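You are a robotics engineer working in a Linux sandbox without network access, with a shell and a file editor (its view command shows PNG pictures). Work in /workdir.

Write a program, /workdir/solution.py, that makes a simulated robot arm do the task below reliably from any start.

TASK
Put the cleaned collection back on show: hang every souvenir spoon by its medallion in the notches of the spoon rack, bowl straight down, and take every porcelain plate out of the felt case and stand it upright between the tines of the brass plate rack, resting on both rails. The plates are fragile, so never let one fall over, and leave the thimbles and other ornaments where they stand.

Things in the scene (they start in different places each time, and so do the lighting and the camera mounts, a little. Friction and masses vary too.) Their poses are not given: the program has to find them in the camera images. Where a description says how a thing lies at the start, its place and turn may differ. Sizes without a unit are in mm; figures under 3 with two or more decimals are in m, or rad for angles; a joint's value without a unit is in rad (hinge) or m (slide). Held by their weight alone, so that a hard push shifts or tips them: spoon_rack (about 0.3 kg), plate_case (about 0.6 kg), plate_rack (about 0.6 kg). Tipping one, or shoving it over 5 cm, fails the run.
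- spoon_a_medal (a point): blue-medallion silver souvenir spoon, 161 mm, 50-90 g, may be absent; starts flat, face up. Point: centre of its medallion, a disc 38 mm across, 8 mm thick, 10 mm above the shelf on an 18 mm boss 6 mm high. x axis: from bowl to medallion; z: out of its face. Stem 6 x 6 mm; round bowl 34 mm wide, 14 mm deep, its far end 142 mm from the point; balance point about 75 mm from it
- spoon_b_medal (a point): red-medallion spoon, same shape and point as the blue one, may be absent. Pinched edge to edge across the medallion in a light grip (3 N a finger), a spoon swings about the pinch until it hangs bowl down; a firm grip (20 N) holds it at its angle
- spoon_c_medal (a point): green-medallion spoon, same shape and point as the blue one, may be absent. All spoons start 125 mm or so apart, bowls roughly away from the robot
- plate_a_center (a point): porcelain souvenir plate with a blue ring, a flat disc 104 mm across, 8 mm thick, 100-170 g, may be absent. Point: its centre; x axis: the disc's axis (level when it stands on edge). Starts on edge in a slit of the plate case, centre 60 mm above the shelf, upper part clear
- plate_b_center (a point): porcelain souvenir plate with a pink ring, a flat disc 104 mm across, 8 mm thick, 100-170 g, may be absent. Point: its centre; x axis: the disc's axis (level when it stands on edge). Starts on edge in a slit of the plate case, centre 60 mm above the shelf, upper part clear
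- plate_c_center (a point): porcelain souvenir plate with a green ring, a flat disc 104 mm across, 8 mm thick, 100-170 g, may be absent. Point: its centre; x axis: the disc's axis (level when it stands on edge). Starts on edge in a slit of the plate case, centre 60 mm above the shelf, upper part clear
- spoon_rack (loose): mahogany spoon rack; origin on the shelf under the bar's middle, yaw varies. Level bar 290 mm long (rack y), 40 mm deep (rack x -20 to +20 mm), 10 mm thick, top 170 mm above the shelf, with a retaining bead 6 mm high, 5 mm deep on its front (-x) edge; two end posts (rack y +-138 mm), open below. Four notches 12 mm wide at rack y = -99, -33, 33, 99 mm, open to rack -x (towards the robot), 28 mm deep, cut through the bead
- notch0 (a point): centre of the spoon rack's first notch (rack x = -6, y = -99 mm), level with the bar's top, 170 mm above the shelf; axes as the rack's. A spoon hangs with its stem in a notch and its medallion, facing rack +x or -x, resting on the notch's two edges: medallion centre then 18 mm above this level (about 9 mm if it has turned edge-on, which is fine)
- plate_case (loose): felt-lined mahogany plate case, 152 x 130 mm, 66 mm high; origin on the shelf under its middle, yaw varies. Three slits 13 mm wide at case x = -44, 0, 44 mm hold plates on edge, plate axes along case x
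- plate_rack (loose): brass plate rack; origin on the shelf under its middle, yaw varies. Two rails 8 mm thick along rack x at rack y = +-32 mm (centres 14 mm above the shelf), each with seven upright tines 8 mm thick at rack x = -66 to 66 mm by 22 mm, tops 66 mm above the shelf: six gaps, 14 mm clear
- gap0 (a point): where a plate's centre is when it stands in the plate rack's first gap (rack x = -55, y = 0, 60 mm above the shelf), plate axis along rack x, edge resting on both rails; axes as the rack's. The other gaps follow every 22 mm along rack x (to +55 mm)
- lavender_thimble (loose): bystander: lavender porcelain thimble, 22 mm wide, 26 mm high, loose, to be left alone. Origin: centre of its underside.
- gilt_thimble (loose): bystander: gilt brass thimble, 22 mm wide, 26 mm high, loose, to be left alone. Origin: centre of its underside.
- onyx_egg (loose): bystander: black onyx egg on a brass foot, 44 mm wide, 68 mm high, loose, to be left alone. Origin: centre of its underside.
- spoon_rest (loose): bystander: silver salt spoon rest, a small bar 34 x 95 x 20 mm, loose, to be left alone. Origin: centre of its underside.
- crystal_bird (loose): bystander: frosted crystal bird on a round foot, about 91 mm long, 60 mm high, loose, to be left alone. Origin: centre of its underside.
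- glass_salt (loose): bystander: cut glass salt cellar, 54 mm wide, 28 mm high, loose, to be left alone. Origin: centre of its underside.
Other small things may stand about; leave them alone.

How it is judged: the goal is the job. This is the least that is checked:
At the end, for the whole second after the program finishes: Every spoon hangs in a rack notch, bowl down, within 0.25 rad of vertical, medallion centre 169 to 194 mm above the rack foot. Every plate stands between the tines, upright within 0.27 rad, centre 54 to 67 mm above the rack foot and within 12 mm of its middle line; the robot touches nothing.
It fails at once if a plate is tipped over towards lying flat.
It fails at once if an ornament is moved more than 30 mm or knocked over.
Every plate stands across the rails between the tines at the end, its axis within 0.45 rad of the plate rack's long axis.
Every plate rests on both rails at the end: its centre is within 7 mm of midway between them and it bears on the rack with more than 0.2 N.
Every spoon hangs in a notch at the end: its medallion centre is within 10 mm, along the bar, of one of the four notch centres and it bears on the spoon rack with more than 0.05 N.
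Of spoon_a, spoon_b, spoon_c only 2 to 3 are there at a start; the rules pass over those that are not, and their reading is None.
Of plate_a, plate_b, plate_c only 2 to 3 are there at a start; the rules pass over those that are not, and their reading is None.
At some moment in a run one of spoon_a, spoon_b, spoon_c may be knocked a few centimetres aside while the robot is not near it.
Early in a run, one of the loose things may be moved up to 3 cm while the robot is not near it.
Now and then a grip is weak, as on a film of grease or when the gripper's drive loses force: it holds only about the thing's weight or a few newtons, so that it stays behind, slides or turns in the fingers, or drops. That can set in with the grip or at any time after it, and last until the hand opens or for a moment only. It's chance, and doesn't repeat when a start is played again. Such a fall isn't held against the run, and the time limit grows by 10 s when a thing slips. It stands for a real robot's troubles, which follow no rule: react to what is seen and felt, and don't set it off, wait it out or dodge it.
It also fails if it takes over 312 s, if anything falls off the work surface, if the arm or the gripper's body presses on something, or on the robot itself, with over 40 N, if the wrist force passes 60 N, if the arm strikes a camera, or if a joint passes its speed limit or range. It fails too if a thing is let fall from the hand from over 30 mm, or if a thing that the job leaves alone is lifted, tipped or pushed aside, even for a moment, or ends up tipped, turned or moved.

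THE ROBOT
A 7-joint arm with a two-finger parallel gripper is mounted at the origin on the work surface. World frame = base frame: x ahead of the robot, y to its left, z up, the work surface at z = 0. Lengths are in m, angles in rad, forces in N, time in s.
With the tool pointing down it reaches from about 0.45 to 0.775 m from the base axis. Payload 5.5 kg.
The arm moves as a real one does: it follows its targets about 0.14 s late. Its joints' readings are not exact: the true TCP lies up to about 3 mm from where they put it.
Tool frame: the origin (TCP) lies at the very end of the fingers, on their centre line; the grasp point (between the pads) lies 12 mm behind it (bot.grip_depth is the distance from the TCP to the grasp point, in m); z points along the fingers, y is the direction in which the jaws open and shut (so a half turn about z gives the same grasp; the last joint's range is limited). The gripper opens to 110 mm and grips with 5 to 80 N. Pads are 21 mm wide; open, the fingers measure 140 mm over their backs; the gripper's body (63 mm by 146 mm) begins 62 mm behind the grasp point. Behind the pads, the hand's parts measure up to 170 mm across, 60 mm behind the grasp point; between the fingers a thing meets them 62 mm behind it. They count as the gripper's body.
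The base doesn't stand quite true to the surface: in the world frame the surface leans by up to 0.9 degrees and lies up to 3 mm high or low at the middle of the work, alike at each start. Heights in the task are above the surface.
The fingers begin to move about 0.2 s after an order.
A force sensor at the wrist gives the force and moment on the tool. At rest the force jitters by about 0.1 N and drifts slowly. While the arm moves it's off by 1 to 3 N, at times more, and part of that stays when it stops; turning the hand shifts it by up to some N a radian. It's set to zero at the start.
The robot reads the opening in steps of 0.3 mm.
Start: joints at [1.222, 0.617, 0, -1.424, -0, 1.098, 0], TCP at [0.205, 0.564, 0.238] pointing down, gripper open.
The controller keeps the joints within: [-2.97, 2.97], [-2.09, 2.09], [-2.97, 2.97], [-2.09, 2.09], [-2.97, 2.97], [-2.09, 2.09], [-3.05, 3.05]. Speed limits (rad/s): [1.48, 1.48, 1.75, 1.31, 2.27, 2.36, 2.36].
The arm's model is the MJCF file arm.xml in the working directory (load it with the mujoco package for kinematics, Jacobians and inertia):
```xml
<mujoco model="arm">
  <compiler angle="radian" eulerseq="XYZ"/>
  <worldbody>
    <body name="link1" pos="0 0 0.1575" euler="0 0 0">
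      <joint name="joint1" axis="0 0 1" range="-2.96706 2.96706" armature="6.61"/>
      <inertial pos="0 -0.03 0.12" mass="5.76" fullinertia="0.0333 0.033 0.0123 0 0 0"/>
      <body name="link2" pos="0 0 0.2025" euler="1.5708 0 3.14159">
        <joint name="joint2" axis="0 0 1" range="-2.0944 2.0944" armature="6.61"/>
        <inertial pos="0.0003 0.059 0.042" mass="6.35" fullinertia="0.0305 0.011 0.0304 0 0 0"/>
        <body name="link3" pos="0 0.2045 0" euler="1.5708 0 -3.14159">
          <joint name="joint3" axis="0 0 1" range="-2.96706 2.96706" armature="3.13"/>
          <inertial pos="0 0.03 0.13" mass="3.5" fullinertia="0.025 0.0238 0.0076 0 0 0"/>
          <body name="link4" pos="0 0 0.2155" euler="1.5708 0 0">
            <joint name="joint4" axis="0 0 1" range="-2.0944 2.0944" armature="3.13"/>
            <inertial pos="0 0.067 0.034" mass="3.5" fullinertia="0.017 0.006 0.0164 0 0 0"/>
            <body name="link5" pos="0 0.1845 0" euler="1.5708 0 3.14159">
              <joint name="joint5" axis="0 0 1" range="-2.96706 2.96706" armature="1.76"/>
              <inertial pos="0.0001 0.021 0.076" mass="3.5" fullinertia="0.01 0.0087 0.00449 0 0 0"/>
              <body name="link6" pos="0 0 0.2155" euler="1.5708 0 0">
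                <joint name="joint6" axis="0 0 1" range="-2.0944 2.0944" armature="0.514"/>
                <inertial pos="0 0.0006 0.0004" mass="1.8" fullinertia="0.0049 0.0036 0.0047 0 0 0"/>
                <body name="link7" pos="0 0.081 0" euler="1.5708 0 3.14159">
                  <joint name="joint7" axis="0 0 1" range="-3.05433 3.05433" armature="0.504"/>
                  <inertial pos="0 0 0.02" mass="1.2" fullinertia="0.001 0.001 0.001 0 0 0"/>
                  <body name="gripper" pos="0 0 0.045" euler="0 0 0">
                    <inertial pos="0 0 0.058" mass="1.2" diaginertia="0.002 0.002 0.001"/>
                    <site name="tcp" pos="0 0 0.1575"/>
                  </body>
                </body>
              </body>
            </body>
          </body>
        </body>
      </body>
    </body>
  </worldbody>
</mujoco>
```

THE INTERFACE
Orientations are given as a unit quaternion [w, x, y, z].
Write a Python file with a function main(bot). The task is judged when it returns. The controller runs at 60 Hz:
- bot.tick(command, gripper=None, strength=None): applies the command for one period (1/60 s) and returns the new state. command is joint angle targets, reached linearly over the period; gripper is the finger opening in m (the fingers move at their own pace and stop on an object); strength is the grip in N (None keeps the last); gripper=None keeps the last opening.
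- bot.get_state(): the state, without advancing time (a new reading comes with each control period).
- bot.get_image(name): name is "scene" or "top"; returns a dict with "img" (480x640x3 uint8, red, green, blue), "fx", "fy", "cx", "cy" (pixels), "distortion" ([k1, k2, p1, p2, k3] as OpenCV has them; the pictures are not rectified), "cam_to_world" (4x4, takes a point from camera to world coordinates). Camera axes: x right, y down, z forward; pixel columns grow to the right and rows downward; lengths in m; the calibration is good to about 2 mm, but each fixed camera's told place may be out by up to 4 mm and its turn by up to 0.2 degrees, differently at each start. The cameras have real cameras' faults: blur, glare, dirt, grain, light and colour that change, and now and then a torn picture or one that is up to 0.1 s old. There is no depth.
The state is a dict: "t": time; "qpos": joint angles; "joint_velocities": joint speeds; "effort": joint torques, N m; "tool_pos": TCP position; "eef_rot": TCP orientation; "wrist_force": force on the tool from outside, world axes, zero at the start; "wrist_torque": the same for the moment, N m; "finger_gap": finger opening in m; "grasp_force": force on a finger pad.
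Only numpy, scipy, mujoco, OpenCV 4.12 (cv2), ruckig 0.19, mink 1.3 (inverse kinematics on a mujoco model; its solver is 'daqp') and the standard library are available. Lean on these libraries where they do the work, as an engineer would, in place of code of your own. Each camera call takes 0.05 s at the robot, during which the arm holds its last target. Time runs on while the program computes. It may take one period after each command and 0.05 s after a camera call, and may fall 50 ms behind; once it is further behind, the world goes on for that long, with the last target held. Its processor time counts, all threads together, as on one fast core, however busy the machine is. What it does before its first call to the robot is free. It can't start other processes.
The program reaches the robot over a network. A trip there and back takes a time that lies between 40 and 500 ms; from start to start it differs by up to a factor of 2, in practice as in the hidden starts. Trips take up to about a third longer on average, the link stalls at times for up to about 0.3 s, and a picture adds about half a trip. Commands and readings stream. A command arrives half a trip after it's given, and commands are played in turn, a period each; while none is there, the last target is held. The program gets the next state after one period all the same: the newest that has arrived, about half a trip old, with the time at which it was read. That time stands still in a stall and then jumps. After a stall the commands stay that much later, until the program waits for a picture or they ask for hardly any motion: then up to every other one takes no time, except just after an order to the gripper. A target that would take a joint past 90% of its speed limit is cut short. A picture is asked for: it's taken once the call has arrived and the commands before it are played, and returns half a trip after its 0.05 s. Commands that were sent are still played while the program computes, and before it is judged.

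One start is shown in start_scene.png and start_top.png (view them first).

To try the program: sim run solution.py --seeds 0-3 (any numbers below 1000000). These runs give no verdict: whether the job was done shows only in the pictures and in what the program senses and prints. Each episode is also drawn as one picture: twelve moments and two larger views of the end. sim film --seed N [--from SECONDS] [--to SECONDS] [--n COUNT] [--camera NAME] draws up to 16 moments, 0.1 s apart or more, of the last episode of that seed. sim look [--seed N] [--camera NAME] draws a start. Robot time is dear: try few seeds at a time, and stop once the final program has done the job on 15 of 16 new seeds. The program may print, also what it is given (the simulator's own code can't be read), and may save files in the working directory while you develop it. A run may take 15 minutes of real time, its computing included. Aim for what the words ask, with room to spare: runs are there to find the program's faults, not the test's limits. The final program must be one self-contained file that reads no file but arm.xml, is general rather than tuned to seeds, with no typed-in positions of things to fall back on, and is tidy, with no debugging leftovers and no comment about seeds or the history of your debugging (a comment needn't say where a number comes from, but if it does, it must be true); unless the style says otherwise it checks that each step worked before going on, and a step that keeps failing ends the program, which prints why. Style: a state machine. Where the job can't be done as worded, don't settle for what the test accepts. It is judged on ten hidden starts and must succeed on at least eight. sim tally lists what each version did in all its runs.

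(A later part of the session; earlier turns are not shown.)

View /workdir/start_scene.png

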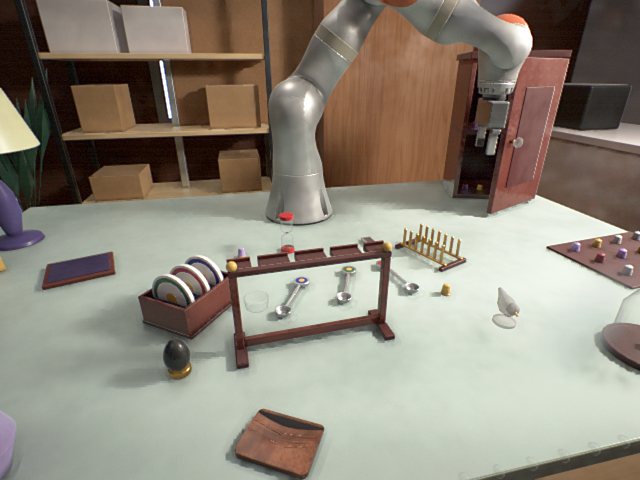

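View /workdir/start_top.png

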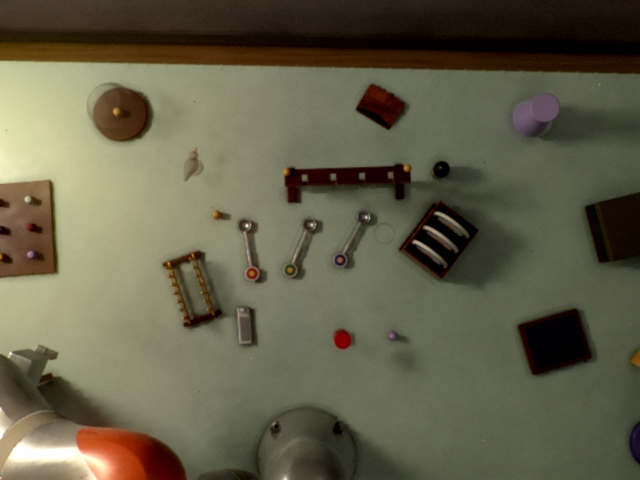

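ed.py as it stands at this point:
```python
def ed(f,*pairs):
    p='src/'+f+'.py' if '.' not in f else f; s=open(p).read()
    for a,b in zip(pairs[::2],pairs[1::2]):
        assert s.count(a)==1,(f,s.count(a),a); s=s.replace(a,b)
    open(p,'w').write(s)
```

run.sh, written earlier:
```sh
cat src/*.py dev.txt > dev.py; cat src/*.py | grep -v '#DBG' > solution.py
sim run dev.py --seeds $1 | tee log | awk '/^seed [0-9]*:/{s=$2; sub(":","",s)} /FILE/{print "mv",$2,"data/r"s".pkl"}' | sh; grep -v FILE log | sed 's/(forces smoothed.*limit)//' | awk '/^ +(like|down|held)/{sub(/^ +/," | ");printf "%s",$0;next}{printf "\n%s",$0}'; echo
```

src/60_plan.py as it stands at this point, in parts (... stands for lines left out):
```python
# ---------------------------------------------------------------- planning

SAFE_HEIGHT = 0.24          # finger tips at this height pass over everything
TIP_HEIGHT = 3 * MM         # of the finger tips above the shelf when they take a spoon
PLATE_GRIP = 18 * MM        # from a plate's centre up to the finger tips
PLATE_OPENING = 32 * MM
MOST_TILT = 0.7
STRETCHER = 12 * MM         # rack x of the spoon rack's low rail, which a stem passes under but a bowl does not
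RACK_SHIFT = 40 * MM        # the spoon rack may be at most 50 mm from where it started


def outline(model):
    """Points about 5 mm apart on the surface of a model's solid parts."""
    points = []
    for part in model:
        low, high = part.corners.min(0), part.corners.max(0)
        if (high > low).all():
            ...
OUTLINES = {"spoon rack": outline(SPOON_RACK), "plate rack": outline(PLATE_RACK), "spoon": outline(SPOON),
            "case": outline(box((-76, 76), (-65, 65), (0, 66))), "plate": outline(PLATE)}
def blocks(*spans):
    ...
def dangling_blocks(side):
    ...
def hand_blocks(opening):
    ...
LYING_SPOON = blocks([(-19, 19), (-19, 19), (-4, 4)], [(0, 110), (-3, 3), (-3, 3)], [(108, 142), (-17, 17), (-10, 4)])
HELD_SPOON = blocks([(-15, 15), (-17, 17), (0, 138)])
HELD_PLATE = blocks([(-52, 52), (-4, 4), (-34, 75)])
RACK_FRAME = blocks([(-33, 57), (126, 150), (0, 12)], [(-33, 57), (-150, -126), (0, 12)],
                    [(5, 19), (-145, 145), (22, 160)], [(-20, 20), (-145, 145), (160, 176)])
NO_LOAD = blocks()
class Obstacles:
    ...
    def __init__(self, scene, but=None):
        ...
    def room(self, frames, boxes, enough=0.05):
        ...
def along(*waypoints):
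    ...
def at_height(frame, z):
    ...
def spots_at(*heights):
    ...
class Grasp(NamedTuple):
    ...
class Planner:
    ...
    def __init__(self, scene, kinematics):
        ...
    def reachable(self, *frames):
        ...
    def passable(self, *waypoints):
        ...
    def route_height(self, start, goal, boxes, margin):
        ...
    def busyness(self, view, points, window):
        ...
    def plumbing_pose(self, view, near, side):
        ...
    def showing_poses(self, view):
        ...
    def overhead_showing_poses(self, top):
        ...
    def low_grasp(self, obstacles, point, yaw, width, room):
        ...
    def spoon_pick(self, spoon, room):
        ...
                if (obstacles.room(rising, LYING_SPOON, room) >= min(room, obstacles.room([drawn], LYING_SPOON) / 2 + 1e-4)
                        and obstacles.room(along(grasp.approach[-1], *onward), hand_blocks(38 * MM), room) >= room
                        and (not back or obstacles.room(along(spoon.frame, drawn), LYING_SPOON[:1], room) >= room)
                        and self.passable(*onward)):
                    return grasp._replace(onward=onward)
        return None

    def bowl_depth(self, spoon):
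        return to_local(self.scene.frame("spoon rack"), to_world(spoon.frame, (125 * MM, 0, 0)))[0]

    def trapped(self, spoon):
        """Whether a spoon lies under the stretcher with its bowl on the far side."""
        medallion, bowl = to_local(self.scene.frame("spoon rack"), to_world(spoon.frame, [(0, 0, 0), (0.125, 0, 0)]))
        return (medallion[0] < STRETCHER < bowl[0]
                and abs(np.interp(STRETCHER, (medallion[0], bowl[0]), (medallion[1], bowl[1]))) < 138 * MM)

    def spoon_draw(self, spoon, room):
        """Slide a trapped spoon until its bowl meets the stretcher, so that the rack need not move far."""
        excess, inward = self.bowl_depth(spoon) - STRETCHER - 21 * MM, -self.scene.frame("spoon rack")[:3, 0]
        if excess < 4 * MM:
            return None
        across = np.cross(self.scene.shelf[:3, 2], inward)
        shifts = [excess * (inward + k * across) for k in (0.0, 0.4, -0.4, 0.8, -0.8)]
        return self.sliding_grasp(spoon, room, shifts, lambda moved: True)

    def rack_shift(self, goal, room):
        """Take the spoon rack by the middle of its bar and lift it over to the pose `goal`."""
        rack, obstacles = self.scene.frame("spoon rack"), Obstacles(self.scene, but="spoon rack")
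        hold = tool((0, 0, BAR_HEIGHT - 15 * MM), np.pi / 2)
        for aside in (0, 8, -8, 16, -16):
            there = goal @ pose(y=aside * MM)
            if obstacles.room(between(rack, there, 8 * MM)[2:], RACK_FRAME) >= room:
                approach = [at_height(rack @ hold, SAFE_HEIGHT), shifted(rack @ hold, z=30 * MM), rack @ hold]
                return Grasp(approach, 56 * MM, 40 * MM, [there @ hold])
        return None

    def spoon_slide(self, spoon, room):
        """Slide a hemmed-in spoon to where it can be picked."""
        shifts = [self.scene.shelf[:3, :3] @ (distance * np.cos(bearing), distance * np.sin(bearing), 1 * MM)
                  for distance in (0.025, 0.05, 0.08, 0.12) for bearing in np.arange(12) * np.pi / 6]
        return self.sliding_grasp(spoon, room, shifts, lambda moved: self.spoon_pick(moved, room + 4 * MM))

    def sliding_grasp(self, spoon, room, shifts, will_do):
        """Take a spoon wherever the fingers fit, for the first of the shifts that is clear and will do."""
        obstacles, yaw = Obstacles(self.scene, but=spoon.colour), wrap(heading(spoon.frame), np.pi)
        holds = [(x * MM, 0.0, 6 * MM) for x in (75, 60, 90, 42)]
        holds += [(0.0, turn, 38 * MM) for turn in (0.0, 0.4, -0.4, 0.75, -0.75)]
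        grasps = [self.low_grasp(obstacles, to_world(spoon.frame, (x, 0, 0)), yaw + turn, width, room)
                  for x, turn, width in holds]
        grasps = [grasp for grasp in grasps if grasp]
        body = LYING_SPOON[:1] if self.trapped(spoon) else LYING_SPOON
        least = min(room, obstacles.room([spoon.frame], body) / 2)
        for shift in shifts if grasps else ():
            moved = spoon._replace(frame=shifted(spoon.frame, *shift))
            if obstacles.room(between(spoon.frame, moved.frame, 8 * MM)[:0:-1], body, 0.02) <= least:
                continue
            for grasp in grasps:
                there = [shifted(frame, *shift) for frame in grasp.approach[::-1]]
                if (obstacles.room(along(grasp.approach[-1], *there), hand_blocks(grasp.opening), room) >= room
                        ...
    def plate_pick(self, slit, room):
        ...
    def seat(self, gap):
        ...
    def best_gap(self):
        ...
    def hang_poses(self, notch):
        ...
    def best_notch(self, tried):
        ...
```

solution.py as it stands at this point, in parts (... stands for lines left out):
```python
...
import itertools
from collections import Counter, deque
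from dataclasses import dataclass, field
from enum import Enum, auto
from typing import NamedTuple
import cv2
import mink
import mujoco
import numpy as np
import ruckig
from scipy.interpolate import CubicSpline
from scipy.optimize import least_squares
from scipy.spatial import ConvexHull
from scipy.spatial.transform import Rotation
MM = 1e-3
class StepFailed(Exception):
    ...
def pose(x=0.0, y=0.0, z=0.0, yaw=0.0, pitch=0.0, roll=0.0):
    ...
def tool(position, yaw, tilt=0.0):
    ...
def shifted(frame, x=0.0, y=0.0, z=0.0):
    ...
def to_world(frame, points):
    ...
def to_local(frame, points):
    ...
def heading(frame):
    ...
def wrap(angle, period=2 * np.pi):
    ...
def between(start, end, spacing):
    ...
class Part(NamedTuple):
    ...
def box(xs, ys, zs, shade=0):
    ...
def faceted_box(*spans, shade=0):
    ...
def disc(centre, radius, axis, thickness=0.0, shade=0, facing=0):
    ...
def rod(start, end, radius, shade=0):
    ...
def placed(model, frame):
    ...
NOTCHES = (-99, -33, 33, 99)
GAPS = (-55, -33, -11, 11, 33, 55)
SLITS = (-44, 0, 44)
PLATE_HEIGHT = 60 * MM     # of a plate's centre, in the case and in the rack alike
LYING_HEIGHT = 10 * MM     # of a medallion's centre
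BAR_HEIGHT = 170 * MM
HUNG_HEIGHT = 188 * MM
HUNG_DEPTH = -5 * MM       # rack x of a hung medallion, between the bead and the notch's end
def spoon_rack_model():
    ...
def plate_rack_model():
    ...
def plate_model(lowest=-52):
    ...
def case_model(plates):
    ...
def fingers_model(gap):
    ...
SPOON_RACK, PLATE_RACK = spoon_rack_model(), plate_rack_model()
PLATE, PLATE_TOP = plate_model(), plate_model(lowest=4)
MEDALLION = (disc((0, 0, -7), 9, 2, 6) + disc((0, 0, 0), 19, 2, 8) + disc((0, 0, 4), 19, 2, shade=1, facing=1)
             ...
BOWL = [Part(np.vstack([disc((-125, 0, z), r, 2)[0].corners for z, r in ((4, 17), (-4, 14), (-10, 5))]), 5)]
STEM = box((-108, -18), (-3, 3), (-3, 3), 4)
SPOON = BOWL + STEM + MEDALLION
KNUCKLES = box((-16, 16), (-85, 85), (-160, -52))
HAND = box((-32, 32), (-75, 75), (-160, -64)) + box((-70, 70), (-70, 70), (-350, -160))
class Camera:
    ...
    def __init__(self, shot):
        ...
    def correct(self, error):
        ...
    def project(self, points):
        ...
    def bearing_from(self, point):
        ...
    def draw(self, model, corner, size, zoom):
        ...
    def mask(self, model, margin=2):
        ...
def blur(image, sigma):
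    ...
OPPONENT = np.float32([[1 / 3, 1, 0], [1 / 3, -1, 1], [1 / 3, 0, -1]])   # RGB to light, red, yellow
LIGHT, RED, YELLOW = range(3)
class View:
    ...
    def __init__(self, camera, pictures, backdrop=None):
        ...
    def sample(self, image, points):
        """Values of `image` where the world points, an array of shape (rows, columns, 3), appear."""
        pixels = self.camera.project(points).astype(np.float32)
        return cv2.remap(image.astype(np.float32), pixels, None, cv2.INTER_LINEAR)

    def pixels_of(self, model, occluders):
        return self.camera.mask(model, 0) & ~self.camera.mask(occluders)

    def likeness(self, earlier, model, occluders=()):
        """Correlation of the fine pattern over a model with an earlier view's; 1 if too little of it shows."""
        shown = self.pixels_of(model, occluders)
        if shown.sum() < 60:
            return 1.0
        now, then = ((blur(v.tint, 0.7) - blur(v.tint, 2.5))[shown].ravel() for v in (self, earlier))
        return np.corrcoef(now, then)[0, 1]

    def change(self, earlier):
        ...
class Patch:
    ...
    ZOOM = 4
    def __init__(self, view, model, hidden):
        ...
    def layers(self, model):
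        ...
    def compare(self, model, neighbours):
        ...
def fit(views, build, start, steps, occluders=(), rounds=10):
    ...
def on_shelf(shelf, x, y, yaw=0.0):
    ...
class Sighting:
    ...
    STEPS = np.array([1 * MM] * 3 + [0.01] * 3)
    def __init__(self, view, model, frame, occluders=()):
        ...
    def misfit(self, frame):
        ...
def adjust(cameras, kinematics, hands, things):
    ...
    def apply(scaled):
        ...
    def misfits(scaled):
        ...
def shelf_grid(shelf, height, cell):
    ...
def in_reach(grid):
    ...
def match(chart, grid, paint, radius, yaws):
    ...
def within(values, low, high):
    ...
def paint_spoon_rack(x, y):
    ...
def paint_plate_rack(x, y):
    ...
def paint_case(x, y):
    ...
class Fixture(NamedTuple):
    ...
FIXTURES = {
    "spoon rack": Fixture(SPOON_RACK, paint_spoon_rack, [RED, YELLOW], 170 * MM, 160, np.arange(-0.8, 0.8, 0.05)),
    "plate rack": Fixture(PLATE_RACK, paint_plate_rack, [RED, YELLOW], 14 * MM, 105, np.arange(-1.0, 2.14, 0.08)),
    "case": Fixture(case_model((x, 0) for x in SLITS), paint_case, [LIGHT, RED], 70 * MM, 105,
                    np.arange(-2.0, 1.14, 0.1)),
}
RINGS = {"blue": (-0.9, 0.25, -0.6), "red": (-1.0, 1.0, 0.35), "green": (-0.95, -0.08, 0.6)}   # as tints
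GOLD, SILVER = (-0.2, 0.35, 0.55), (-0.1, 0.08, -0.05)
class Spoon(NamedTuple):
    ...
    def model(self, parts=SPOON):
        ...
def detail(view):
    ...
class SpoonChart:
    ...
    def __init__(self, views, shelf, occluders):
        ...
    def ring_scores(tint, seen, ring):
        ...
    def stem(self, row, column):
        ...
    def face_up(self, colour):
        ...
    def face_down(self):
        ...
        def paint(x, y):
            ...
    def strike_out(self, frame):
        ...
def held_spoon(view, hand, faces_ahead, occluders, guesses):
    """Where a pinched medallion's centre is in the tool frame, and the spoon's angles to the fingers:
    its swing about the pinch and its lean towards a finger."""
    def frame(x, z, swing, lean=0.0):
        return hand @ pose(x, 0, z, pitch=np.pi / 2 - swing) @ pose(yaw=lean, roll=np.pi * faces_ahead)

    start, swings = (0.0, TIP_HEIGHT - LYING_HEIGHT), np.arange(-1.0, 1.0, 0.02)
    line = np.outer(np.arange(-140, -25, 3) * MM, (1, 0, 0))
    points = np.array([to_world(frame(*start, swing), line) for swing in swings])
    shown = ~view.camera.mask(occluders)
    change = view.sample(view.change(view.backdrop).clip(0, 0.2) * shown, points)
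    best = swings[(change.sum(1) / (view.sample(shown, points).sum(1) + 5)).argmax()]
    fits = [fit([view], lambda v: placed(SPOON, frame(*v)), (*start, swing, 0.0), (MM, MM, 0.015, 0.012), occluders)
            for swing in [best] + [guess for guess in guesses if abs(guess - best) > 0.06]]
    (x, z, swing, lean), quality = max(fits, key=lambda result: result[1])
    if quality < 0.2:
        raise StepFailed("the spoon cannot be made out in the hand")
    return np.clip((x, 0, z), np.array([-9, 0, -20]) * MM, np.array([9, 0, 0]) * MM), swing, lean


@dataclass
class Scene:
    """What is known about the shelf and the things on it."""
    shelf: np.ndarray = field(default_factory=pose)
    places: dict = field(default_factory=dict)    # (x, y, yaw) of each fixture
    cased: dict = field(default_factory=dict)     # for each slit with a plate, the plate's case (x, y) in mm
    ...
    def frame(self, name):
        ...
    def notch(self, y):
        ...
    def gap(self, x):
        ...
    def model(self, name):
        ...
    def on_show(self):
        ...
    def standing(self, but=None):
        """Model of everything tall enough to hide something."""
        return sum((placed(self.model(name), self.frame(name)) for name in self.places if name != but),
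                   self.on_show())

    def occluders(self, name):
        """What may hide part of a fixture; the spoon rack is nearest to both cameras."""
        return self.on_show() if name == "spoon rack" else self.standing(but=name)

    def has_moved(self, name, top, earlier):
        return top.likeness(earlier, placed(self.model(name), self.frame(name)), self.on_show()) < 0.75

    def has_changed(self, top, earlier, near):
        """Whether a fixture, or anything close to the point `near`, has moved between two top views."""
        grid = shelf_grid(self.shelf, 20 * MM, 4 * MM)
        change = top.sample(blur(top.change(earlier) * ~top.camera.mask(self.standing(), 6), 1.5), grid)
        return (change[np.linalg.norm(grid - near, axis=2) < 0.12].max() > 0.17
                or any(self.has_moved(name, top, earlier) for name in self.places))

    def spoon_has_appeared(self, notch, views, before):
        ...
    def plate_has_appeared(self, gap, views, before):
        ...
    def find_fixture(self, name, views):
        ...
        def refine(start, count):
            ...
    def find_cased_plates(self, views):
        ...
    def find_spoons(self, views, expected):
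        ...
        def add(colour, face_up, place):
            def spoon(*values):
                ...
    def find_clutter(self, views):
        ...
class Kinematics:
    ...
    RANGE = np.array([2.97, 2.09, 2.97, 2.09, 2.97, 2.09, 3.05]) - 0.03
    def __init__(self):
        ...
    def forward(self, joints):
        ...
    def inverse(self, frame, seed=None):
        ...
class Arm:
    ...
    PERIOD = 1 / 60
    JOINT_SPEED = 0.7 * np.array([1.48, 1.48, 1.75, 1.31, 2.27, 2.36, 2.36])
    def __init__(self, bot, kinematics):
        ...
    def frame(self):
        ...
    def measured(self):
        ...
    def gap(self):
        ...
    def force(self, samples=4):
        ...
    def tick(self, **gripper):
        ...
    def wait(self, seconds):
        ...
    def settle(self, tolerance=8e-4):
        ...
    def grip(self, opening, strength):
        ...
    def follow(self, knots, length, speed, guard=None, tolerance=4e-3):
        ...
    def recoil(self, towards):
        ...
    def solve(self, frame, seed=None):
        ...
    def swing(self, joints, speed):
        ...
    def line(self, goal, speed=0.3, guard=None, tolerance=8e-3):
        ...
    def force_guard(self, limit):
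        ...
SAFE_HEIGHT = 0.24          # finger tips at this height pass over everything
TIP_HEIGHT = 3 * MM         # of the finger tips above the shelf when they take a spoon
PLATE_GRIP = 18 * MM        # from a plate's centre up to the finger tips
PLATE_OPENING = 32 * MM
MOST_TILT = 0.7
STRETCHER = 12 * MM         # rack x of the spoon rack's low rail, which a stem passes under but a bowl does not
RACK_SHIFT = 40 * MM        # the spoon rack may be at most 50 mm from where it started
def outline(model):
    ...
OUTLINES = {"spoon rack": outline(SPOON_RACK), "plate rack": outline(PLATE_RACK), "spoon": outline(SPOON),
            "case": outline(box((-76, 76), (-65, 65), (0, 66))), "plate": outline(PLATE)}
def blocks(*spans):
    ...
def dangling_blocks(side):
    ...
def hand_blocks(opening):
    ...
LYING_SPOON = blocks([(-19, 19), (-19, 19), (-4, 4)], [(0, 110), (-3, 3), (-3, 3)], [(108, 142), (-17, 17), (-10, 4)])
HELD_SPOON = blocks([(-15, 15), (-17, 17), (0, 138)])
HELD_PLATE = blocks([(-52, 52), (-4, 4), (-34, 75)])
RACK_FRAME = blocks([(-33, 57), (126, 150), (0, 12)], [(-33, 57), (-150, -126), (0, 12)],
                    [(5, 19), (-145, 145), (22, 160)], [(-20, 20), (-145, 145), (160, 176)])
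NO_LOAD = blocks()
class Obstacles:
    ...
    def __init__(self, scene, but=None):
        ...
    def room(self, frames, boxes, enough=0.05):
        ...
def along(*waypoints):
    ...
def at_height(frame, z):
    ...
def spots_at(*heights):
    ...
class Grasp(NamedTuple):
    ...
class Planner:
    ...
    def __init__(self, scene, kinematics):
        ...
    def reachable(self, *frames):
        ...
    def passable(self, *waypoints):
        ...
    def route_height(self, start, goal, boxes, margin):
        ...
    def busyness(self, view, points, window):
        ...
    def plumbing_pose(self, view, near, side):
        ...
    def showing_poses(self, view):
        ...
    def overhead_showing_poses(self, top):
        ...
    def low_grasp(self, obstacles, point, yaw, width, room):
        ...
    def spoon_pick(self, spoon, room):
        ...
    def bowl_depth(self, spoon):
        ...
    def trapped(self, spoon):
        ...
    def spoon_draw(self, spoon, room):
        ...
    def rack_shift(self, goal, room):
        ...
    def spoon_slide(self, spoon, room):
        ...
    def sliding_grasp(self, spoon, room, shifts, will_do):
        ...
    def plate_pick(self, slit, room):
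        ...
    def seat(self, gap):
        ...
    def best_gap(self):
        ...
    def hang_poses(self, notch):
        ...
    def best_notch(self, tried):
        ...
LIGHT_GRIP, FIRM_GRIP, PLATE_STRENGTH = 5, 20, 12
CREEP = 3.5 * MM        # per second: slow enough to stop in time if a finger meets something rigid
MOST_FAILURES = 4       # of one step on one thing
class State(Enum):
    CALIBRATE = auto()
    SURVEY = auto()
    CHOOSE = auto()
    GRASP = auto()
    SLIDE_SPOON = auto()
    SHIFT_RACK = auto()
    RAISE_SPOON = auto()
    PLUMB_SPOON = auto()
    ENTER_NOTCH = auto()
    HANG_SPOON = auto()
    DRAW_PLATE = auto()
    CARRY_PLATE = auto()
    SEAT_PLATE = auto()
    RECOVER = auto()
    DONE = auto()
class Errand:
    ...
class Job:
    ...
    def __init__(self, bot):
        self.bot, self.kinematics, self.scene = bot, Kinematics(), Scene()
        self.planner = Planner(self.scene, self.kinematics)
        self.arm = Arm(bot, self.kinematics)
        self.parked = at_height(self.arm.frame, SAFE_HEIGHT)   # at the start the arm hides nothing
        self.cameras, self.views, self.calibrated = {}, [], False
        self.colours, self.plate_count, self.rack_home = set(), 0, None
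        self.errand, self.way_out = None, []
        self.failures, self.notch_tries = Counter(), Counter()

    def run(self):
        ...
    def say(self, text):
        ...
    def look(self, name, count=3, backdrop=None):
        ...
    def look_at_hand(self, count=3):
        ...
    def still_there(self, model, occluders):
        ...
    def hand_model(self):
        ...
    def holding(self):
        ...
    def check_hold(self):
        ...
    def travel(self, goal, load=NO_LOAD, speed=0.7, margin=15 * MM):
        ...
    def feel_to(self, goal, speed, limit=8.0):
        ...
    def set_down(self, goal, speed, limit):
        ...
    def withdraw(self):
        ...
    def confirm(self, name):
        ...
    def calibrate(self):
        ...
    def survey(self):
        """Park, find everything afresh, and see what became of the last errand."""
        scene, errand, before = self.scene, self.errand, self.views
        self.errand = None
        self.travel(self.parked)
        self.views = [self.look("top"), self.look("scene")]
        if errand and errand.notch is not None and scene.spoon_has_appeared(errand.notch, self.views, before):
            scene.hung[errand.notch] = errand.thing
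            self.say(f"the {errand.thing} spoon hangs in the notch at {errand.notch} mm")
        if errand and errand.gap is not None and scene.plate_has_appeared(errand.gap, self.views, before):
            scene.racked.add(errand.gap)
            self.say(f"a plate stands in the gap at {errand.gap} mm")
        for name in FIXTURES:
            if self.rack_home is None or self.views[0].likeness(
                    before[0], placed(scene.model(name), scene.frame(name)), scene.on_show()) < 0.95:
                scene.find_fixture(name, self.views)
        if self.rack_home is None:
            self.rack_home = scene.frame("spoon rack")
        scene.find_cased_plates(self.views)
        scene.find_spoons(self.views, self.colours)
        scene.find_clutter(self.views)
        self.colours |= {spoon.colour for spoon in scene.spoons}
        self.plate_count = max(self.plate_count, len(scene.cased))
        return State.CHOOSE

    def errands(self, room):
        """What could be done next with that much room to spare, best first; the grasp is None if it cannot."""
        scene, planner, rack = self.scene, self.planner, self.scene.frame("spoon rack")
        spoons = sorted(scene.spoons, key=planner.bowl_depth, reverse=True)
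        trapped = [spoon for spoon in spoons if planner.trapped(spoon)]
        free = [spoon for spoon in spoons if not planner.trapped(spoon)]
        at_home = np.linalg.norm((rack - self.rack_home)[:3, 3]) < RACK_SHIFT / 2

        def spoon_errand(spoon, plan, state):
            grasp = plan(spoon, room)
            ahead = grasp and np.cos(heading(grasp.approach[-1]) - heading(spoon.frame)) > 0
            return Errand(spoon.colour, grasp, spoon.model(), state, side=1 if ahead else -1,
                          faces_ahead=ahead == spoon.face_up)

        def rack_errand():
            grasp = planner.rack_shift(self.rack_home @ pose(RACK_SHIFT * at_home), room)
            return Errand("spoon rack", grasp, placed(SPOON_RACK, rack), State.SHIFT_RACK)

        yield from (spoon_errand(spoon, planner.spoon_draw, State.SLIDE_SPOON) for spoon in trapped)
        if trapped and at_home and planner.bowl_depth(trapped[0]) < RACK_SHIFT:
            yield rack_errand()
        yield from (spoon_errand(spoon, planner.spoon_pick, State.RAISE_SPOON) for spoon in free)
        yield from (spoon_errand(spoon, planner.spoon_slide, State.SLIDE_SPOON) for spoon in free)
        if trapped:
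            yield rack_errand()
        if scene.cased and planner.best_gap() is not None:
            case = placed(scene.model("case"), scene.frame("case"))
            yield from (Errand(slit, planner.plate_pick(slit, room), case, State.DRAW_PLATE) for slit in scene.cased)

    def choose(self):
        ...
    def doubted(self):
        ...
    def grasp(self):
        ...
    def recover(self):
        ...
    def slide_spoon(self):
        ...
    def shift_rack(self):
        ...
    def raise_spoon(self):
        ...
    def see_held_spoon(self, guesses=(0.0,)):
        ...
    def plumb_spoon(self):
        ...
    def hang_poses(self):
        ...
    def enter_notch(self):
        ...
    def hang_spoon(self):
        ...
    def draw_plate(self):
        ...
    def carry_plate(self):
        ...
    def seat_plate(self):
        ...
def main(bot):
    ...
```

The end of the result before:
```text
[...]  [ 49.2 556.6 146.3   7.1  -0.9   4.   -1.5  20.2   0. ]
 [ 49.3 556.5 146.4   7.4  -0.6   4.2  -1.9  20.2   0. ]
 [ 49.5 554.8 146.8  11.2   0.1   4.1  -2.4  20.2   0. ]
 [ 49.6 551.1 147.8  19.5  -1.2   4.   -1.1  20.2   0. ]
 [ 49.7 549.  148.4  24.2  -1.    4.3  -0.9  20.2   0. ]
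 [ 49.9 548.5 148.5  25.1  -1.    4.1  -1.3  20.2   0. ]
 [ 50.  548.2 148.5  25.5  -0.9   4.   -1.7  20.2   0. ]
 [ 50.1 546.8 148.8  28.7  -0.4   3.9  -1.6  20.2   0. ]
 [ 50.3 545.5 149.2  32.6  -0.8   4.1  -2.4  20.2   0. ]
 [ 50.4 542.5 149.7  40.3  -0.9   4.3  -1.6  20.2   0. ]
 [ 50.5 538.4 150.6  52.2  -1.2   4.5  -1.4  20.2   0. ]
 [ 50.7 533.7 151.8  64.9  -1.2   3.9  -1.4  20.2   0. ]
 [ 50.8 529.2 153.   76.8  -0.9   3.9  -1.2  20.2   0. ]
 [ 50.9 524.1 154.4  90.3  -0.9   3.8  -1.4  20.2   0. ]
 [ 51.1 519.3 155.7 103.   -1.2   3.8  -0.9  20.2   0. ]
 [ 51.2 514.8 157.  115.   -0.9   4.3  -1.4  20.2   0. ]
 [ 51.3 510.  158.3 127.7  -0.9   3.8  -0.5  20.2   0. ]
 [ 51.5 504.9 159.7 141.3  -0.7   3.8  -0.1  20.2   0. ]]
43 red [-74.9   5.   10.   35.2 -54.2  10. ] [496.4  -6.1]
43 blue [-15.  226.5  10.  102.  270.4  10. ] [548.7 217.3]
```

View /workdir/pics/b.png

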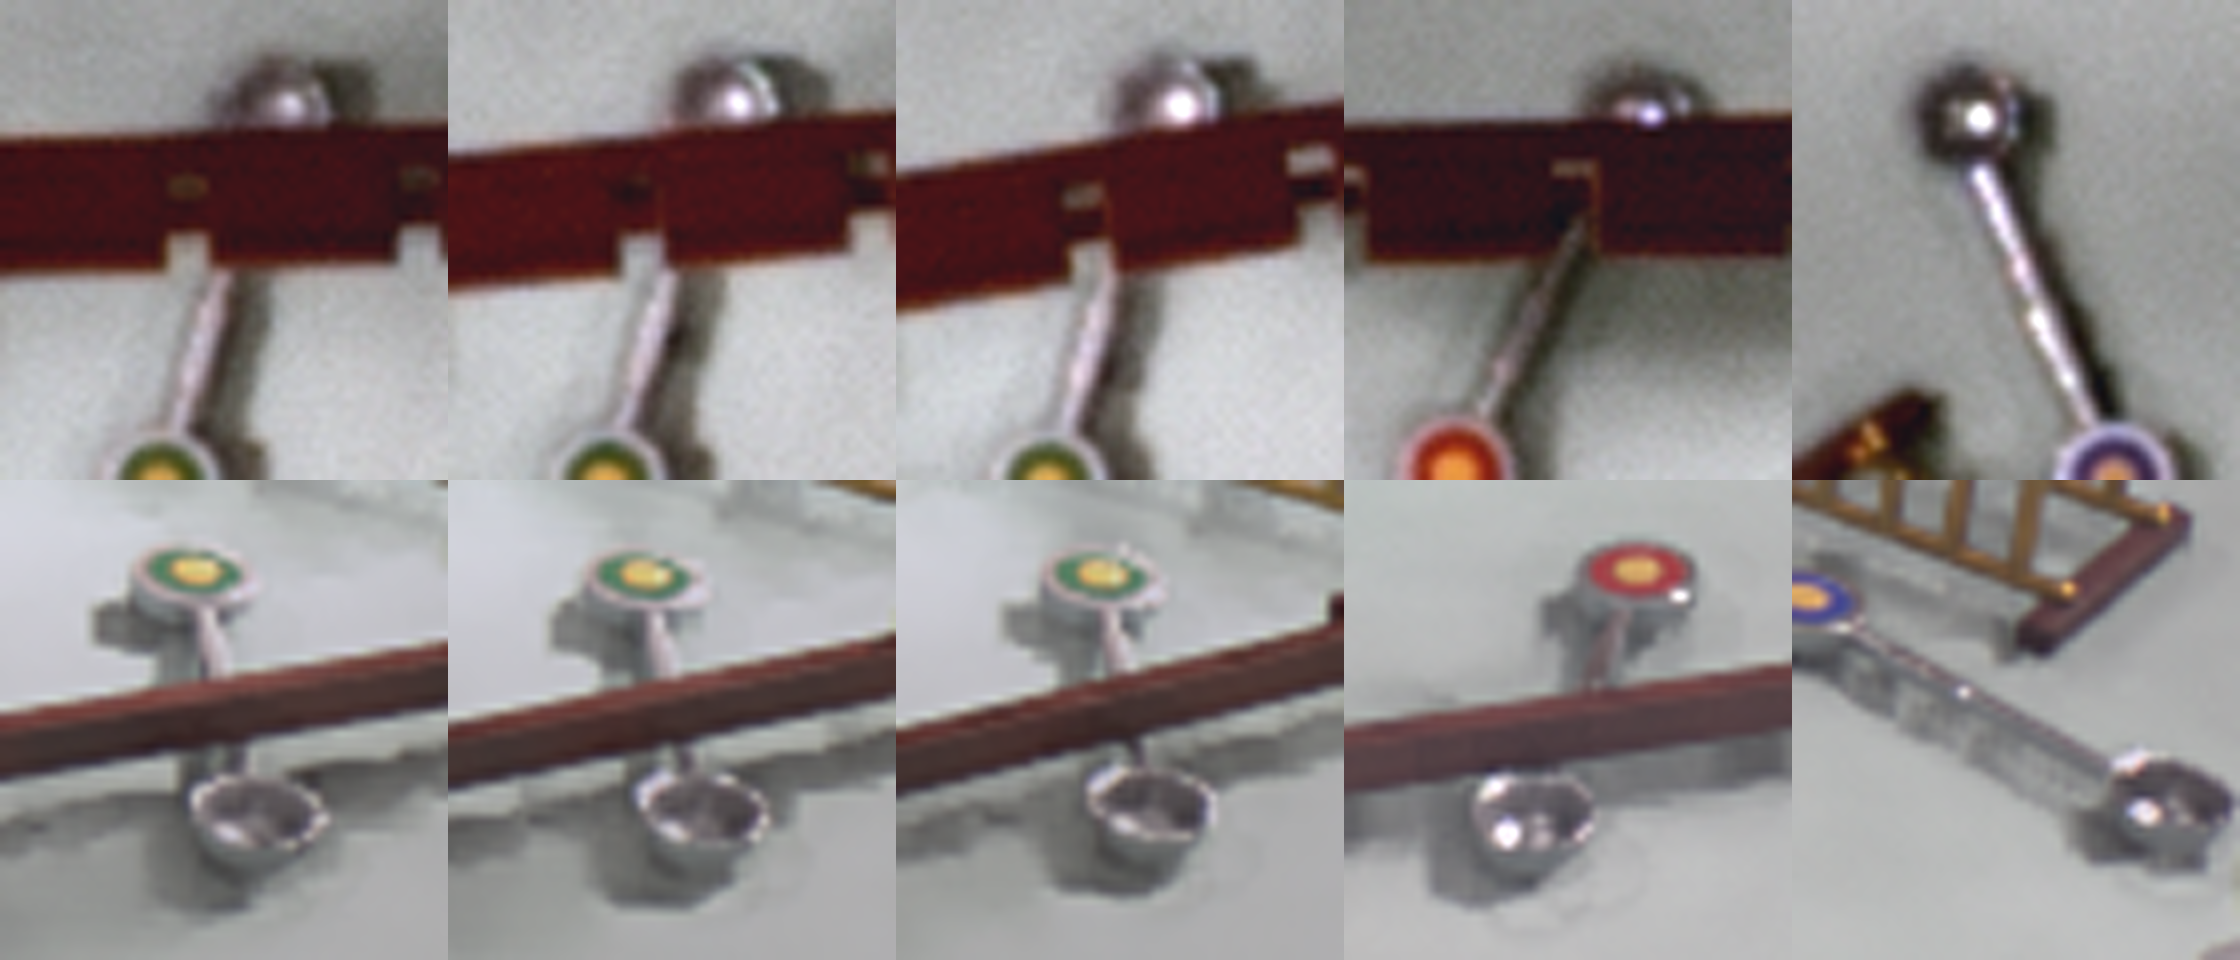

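```bash
cd /workdir; export OMP_NUM_THREADS=1 OPENBLAS_NUM_THREADS=1; python - <<'E'
from ed import ed
s=open('src/60_plan.py').read()
a=s.index("    def bowl_depth");b=s.index("    def spoon_slide")
s=s[:a]+'''    def bowl_depth(self, spoon):
        """How far beyond the spoon rack's starting place a bowl's centre lies."""
        return to_local(self.scene.rack_home, to_world(spoon.frame, (125 * MM, 0, 0)))[0]

    def crossing(self, spoon):
        """The rack y at which the stretcher lies on a spoon's stem, or None if the spoon is free."""
        medallion, bowl = to_local(self.scene.frame("spoon rack"), to_world(spoon.frame, [(0, 0, 0), (0.125, 0, 0)]))
        if not medallion[0] < STRETCHER < bowl[0]:
            return None
        y = np.interp(STRETCHER, (medallion[0], bowl[0]), (medallion[1], bowl[1]))
        return y if abs(y) < FOOT else None

    def trapped(self, spoon):
        return self.crossing(spoon) is not None

    def spoon_draw(self, spoon, room):
        """Draw a trapped spoon in far enough for the shifted rack to clear its bowl.

        The rack rides along on the stem, turning about the foot on its other side.
        """
        scene, rack, y = self.scene, self.scene.frame("spoon rack"), self.crossing(spoon)
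        allowance = min(25 * MM + to_local(scene.rack_home, rack[:3, 3])[0], 50 * MM)
        wanted = min(self.bowl_depth(spoon) - FREED_BOWL + 4 * MM, allowance)
        pivots = [foot for foot in (-FOOT, FOOT) if foot * y < FOOT * 10 * MM]
        obstacles = Obstacles(scene, but="spoon rack")
        for distance in np.arange(wanted, 4 * MM, -6 * MM):
            turned = [rack @ pose(y=foot, yaw=share * distance / (y - foot)) @ pose(y=-foot)
                      for foot in pivots for share in (0.5, 1)]
            if obstacles.room(turned, RACK_FRAME) >= room:
                if grasp := self.sliding_grasp(spoon, room, [-distance * rack[:3, 0]], lambda moved: True):
                    return grasp
        return None

    def rack_shift(self, room):
        """Take the spoon rack by the middle of its bar and lift it back from its starting place."""
        rack, obstacles = self.scene.frame("spoon rack"), Obstacles(self.scene, but="spoon rack")
        hold = tool((0, 0, BAR_HEIGHT - 15 * MM), np.pi / 2)
        if to_local(self.scene.rack_home, rack[:3, 3])[0] > RACK_SHIFT - 6 * MM:
            return None
        for aside in (0, 0.2, -0.2, 0.4, -0.4):
            there = self.scene.rack_home @ pose(RACK_SHIFT * np.cos(aside), RACK_SHIFT * np.sin(aside))
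            if obstacles.room(between(rack, there, 8 * MM)[:0:-2], RACK_FRAME) >= room:
                approach = [at_height(rack @ hold, SAFE_HEIGHT), shifted(rack @ hold, z=30 * MM), rack @ hold]
                return Grasp(approach, 56 * MM, 40 * MM, [there @ hold])
        return None

'''+s[b:]
open('src/60_plan.py','w').write(s)
ed('60_plan',"low rail, which a stem passes under but a bowl does not\n","low rail, which rests on any spoon that lies under it\nFOOT = 138 * MM             # rack y of its feet\n",
"RACK_SHIFT = 40","RACK_SHIFT = 42","from where it started\n","from where it started\nFREED_BOWL = RACK_SHIFT - 11 * MM    # a bowl's centre up to this deep is clear of the shifted rack\n")
ed('40_survey','np.linalg.norm(grid - near, axis=2) < 0.12].max()','np.linalg.norm((grid - near)[..., :2], axis=2) < 0.12].max(initial=0)',
"    cased: dict","    rack_home: np.ndarray = None                  # where the spoon rack started\n    cased: dict")
ed('20_vision','((blur(v.tint, 0.7) - blur(v.tint, 2.5))[shown].ravel() for','(((blur(v.tint, 0.9) - blur(v.tint, 2.5))[shown] * (1, 0.5, 0.4)).ravel()\n                     for')
ed('70_job',"self.colours, self.plate_count, self.rack_home = set(), 0, None","self.colours, self.plate_count = set(), 0",
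'''            if self.rack_home is None or self.views[0].likeness(
                    before[0], placed(scene.model(name), scene.frame(name)), scene.on_show()) < 0.95:
''','''            if scene.rack_home is None or scene.likeness(name, self.views[0], before[0]) < 0.96:
''','''        if self.rack_home is None:
            self.rack_home =''','''        if scene.rack_home is None:
            scene.rack_home =''',"        at_home = np.linalg.norm((rack - self.rack_home)[:3, 3]) < RACK_SHIFT / 2\n","",
'''            grasp = planner.rack_shift(self.rack_home @ pose(RACK_SHIFT * at_home), room)
            return Errand("spoon rack", grasp,''','''            return Errand("spoon rack", planner.rack_shift(room),''',"at_home and planner.bowl_depth(trapped[0]) < RACK_SHIFT","planner.bowl_depth(trapped[-1]) < FREED_BOWL")
ed('40_survey','def has_moved(','def likeness(','self.on_show()) < 0.75','self.on_show())','self.has_moved(name, top, earlier) for','self.likeness(name, top, earlier) < 0.75 for')
E
sh run.sh 8,43,1,33
```

```text

seed 8: ran (264.92 s, 18.03 s of it while the program computed)
  peaks : {'wrist_N': 25.62, 'joint_speed': 0.7}
  printed:
       shelf [-0.48  6.66  0.48] [-0.88 -0.16 -1.57  2.4  -0.21 -0.66 -0.  ]
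       36 {'blue': 0.94, 'red': 0.92, 'green': 0.91} [[-45, 0], [-1, 1], [43, 2]] [605.6 103.8  66.8 419.6 243.6 729.1] ('green', 'SLIDE_SPOON')
     52.9 s  slid the green spoon to where it has more room | like 0.25
       55 {'blue': 0.94, 'red': 0.91, 'green': 0.9} [[-45, 0], [-1, 1], [43, 2]] [590.5 102.2 165.4 419.6 243.6 729.1] ('spoon rack', 'SHIFT_RACK') | down at 1.9 peak 26.7
     67.8 s  moved the spoon rack to free a spoon that lay under it | like 0.06
       70 {'blue': 0.95, 'red': 0.92, 'green': 0.9} [[-45, 0], [-1, 1], [43, 2]] [648.1 106.7  65.2 419.6 243.6 729.1] ('green', 'RAISE_SPOON') | like 0.83
     81.6 s  RAISE_SPOON failed: the thing is not in the hand (opening 0.6 mm)
       85 {'blue': 0.95, 'red': 0.91, 'green': 0.9} [[-45, 0], [-1, 1], [43, 2]] [648.1 106.7  65.2 419.6 243.6 729.1] ('green', 'RAISE_SPOON') | like 0.83
     96.4 s  RAISE_SPOON failed: the thing is not in the hand (opening 0.6 mm)
       99 {'blue': 0.95, 'green': 0.91, 'red': 0.91} [[-45, 0], [-1, 1], [43, 2]] [648.1 106.7  65.2 419.6 243.6 729.1] ('green', 'RAISE_SPOON') | like 0.85 | held 1.1 -6.0 sw0.46 ln0.02 q0.76 | held 1.7 -6.4 sw-0.00 ln-0.02 q0.87 | held 1.1 -6.6 sw0.01 ln-0.02 q0.79 | down at 4.6 peak 9.5
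    132.1 s  the green spoon hangs in the notch at -33 mm
       132 {'app': [0.292, 0.223], 'blue': 0.94, 'red': 0.91} [[-45, 0], [-1, 1], [43, 2]] [648.1 106.7  65.2 419.6 243.6 729.1] ('blue', 'RAISE_SPOON') | held 0.8 -6.6 sw0.30 ln0.01 q0.69 | held 1.4 -6.5 sw0.09 ln0.01 q0.71 | held 1.4 -6.5 sw0.07 ln0.00 q0.87 | down at 4.8 peak 8.3
    161.6 s  the blue spoon hangs in the notch at 33 mm
       162 {'app': [0.314, 0.191], 'red': 0.9} [[-45, 0], [-1, 1], [43, 2]] [648.1 106.7  65.2 419.6 243.6 729.1] ('red', 'RAISE_SPOON') | held 0.8 -6.1 sw0.19 ln0.02 q0.75 | held 1.1 -6.2 sw0.09 ln0.02 q0.75 | held 1.8 -6.0 sw0.10 ln0.01 q0.86 | down at 4.7 peak 7.7
    189.6 s  the red spoon hangs in the notch at -99 mm
       190 {'app': [0.33, 0.211]} [[-45, 0], [-1, 1], [43, 2]] [648.1 106.7  65.2 419.6 243.6 729.1] (-44, 'DRAW_PLATE') | down at 16.5 peak 7.0
    211.4 s  a plate stands in the gap at 55 mm | like 0.83
       211 {'app': [0.406, 0.045]} [[-1, 1], [43, 1]] [648.1 106.7  65.2 419.3 244.8 730.1] (0, 'DRAW_PLATE') | down at 17.2 peak 7.7
    233.2 s  a plate stands in the gap at -55 mm | like 0.78
       233 {'app': [0.365, 0.106]} [[43, 1]] [648.1 106.7  65.2 419.6 245.8 729. ] (44, 'DRAW_PLATE') | down at 16.3 peak 21.1 | like 0.76 | like 0.64
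    255.5 s  CHOOSE failed: a spoon or a plate is neither on show nor to be found
    258.0 s  CHOOSE failed: a spoon or a plate is neither on show nor to be found
    259.7 s  CHOOSE failed: a spoon or a plate is neither on show nor to be found
    261.6 s  CHOOSE failed: a spoon or a plate is neither on show nor to be found
    261.6 s  giving up, because CHOOSE keeps failing
seed 43: ran (201.41 s, 25.7 s of it while the program computed)
  peaks : {'wrist_N': 19.69, 'joint_speed': 0.7}
  printed:
       shelf [-1.7   8.06  1.78] [-0.42 -1.29 -0.44  1.26 -0.12 -0.22  0.  ]
       34 {'red': 0.94, 'blue': 0.93, 'green': 0.58} [[-45, -1], [1, 1], [44, 0]] [571.   -8.5  34.6 479.1 276.1 587.4] ('red', 'SLIDE_SPOON')
     50.0 s  slid the red spoon to where it has more room | like 0.19
       52 {'blue': 0.93, 'red': 0.91, 'green': 0.57} [[-45, -1], [1, 1], [44, -1]] [564.6  -8.1  -7.4 479.1 276.1 587.4] ('spoon rack', 'SHIFT_RACK') | down at 2.1 peak 21.4
     65.2 s  moved the spoon rack to free a spoon that lay under it | like -0.00
       67 {'red': 0.94, 'blue': 0.93, 'green': 0.58} [[-45, -2], [0, -1], [43, -1]] [613.6  -7.7  38.3 479.1 276.1 587.4] ('red', 'RAISE_SPOON') | like 0.80
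     79.4 s  RAISE_SPOON failed: the thing is not in the hand (opening 0.6 mm)
       83 {'red': 0.95, 'blue': 0.94, 'green': 0.56} [[-45, -2], [0, 0], [43, -1]] [613.6  -7.7  38.3 479.1 276.1 587.4] ('red', 'RAISE_SPOON') | like 0.80 | held 2.3 -5.9 sw0.21 ln-0.00 q0.83 | held 2.3 -6.3 sw0.10 ln0.01 q0.85 | held 3.7 -5.2 sw0.10 ln0.01 q0.91 | down at 5.0 peak 8.0
    115.5 s  the red spoon hangs in the notch at 33 mm
       116 {'app': [0.224, 0.172], 'blue': 0.94, 'green': 0.56} [[-45, -2], [0, -1], [43, -1]] [613.6  -7.7  38.3 479.1 276.1 587.4] (-44, 'DRAW_PLATE') | down at 14.5 peak 19.7
    138.6 s  a plate stands in the gap at 55 mm | like 0.81
       139 {'app': [0.547, 0.167], 'blue': 0.78, 'green': 0.56} [[0, 0], [43, -1]] [613.6  -7.7  38.3 479.  276.2 589.9] (0, 'DRAW_PLATE') | down at 15.5 peak 12.2
    160.7 s  a plate stands in the gap at -55 mm | like 0.83 | like 0.76
       161 {'app': [0.373, 0.116], 'blue': 0.76, 'green': 0.55} [[44, 0]] [613.4  -7.6  38.2 479.2 275.8 591.5] (44, 'DRAW_PLATE') | down at 15.2 peak 17.1
    184.2 s  a plate stands in the gap at 11 mm | like 0.84 | like 0.59
    184.2 s  CHOOSE failed: there is no room to take any of the remaining things
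    188.5 s  CHOOSE failed: there is no room to take any of the remaining things
    192.7 s  CHOOSE failed: there is no room to take any of the remaining things
    196.5 s  CHOOSE failed: there is no room to take any of the remaining things
    196.5 s  giving up, because CHOOSE keeps failing
seed 1: ran (320.58 s, 26.79 s of it while the program computed)
  peaks : {'wrist_N': 14.65, 'joint_speed': 0.7}
  printed:
       shelf [-1.81  8.01  0.07] [ 0.11 -0.45 -0.31  0.95 -0.32 -0.34 -0.  ]
       34 {'blue': 0.92, 'green': 0.92, 'red': 0.89} [[-43, -1], [0, 1], [44, 2]] [543.9 -52.5 -81.2 538.3 406.3 565.8] ('blue', 'SLIDE_SPOON')
     47.6 s  slid the blue spoon to where it has more room | like 0.07
       50 {'red': 0.92, 'blue': 0.92, 'green': 0.92} [[-43, -1], [0, 1], [44, 2]] [536.  -53.9 155.9 538.3 406.3 565.8] ('red', 'SLIDE_SPOON')
     62.3 s  slid the red spoon to where it has more room | like 0.02
       64 {'red': 0.92, 'blue': 0.92, 'green': 0.92} [[-43, -1], [0, 1], [44, 2]] [530.2 -53.1  -5.1 538.3 406.3 565.8] ('red', 'SLIDE_SPOON')
     77.1 s  slid the red spoon to where it has more room | like 0.24
       79 {'red': 0.95, 'blue': 0.92, 'green': 0.92} [[-43, -1], [0, 1], [44, 2]] [527.5 -52.3 -83.7 538.3 406.3 565.8] ('spoon rack', 'SHIFT_RACK') | down at 2.7 peak 16.4
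     92.1 s  moved the spoon rack to free a spoon that lay under it | like 0.12
       94 {'red': 0.93, 'green': 0.92, 'blue': 0.91} [[-43, -1], [0, 1], [44, 2]] [587.9 -55.7 -86.6 538.3 406.3 565.8] ('red', 'SLIDE_SPOON')
    109.7 s  slid the red spoon to where it has more room | like 0.12
       112 {'red': 0.95, 'green': 0.92, 'blue': 0.91} [[-43, -1], [0, 1], [44, 2]] [ 560.1  -51.3 -273.6  538.3  406.3  565.8] ('green', 'RAISE_SPOON') | held 1.9 -7.0 sw0.41 ln0.01 q0.71 | held 2.2 -7.4 sw-0.02 ln-0.01 q0.82 | held 0.8 -7.8 sw-0.02 ln-0.00 q0.82 | down at 6.0 peak 6.5
    140.7 s  the green spoon hangs in the notch at -33 mm | like 0.75
       141 {'app': [0.319, 0.158], 'red': 0.94, 'blue': 0.92} [[-43, -1], [-1, 0], [44, 2]] [ 557.8  -51.2 -266.3  538.3  406.3  565.8] ('blue', 'SLIDE_SPOON')
    154.7 s  slid the blue spoon to where it has more room
       157 {'blue': 0.94, 'red': 0.94} [[-43, -1], [0, 1], [44, 2]] [ 557.8  -51.2 -266.3  538.3  406.3  565.8] ('red', 'SLIDE_SPOON')
    170.3 s  slid the red spoon to where it has more room | like 0.15
       172 {'red': 0.92, 'blue': 0.91} [[-43, -1], [0, 1], [44, 2]] [ 536.1  -44.6 -331.3  538.3  406.3  565.8] ('spoon rack', 'SHIFT_RACK') | down at 2.7 peak 11.8
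    185.7 s  moved the spoon rack to free a spoon that lay under it | like -0.04
       188 {'red': 0.92, 'blue': 0.91} [[-43, -1], [0, 1], [44, 2]] [589.8 -56.  -82.2 538.3 406.3 565.8] ('red', 'RAISE_SPOON') | held 1.2 -7.4 sw0.16 ln0.01 q0.80 | held 1.3 -7.2 sw0.03 ln0.01 q0.81 | held 2.5 -6.7 sw0.06 ln0.01 q0.80 | down at 5.0 peak 7.2
    218.8 s  the red spoon hangs in the notch at 33 mm
       219 {'app': [0.27, 0.141], 'blue': 0.91} [[-43, -1], [-1, 0], [44, 2]] [589.8 -56.  -82.2 538.3 406.3 565.8] ('blue', 'RAISE_SPOON') | held 1.4 -3.3 sw0.42 ln0.02 q0.75 | held 1.8 -3.7 sw-0.03 ln0.00 q0.83 | held 2.3 -3.2 sw-0.02 ln0.01 q0.78 | down at 8.7 peak 8.9
    249.6 s  the blue spoon hangs in the notch at 99 mm
       250 {'app': [0.251, 0.122]} [[-43, -1], [0, 1], [44, 2]] [589.8 -56.  -82.2 538.3 406.3 565.8] (-44, 'DRAW_PLATE') | down at 14.8 peak 5.1
    272.2 s  a plate stands in the gap at 55 mm | like 0.83
       272 {'app': [0.463, 0.155]} [[0, 1], [44, 2]] [589.8 -56.  -82.2 537.4 407.3 576. ] (0, 'DRAW_PLATE') | down at 0.8 peak 13.0
    294.7 s  a plate stands in the gap at -55 mm | like 0.79
       295 {'app': [0.326, 0.156]} [[44, 2]] [589.8 -56.  -82.2 536.9 407.8 569.2] (44, 'DRAW_PLATE') | down at 15.8 peak 9.7
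    317.4 s  a plate stands in the gap at 11 mm | like 0.75
       317 {'app': [0.316, 0.145]} [] [589.8 -56.  -82.2 536.9 407.8 569.2] None
    317.4 s  done: 3 spoons hang and 3 plates stand
seed 33: ran (247.01 s, 16.11 s of it while the program computed)
  peaks : {'wrist_N': 15.38, 'joint_speed': 0.7}
  printed:
       shelf [ 1.38  6.68 -0.33] [-1.51 -1.25 -0.92  1.41 -0.99 -0.5  -0.  ]
       32 {'green': 0.95, 'red': 0.94, 'blue': 0.9} [[-46, -1], [0, 2], [43, 1]] [563.4 -95.3 -69.8 542.4 331.8 376.3] ('green', 'SLIDE_SPOON')
     45.7 s  slid the green spoon to where it has more room | like 0.25
       48 {'red': 0.94, 'green': 0.91, 'blue': 0.9} [[-46, -1], [0, 2], [43, 1]] [556.1 -95.3 -23.  542.4 331.8 376.3] ('spoon rack', 'SHIFT_RACK') | down at 1.9 peak 16.8
     60.9 s  moved the spoon rack to free a spoon that lay under it | like 0.10
       63 {'red': 0.94, 'green': 0.91, 'blue': 0.86} [[-45, 0], [0, 1], [43, 1]] [605.7 -98.1 -70.  542.4 331.8 376.3] ('green', 'RAISE_SPOON') | like 0.75 | held 1.9 -6.5 sw0.29 ln0.01 q0.81 | held 2.0 -6.2 sw0.10 ln0.01 q0.82 | held 5.7 -5.0 sw0.13 ln0.02 q0.88 | down at 4.6 peak 8.1
     94.5 s  the green spoon hangs in the notch at 33 mm
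       94 {'app': [0.268, 0.22], 'red': 0.94, 'blue': 0.86} [[-46, -1], [0, 1], [43, 1]] [605.7 -98.1 -70.  542.4 331.8 376.3] ('red', 'RAISE_SPOON') | held 1.9 -6.7 sw0.30 ln-0.03 q0.79 | held 2.5 -6.6 sw0.09 ln-0.02 q0.77 | held -3.3 -9.6 sw0.08 ln-0.02 q0.89 | down at 4.0 peak 7.4
    124.6 s  the red spoon hangs in the notch at -33 mm
       125 {'app': [0.302, 0.194], 'blue': 0.86} [[-46, -1], [0, 2], [43, 1]] [605.7 -98.1 -70.  542.4 331.8 376.3] ('blue', 'SLIDE_SPOON')
    138.6 s  slid the blue spoon to where it has more room
       141 {'blue': 0.91} [[-46, -1], [0, 2], [43, 1]] [605.7 -98.1 -70.  542.4 331.8 376.3] ('blue', 'RAISE_SPOON') | held 1.7 -5.1 sw0.40 ln-0.04 q0.81 | held 2.0 -4.9 sw-0.02 ln-0.02 q0.87 | held 2.3 -5.2 sw-0.01 ln-0.01 q0.88 | down at 6.0 peak 9.0
    175.1 s  the blue spoon hangs in the notch at 99 mm
       175 {'app': [0.273, 0.208]} [[-46, -1], [0, 2], [43, 1]] [605.7 -98.1 -70.  542.4 331.8 376.3] (-44, 'DRAW_PLATE') | down at 16.0 peak 4.7
    197.5 s  a plate stands in the gap at 55 mm | like 0.80
       197 {'app': [0.491, 0.211]} [[0, 1], [43, 0]] [605.7 -98.1 -70.  541.9 332.9 383.3] (0, 'DRAW_PLATE') | down at 15.8 peak 8.6
    220.2 s  a plate stands in the gap at -55 mm | like 0.76
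       220 {'app': [0.339, 0.193]} [[43, 0]] [605.7 -98.1 -70.  541.7 333.7 376.5] (44, 'DRAW_PLATE') | down at 16.2 peak 16.4
    243.5 s  a plate stands in the gap at 11 mm | like 0.68
       244 {'app': [0.347, 0.259]} [] [605.7 -98.1 -70.  541.8 335.5 374.9] None
    243.5 s  done: 3 spoons hang and 3 plates stand
seed 1 drawn, picture: /workdir/pics/film_70_1.png
seed 8 drawn, picture: /workdir/pics/film_70_8.png
seed 33 drawn, picture: /workdir/pics/film_70_33.png
seed 43 drawn, picture: /workdir/pics/film_70_43.png
4 run
```

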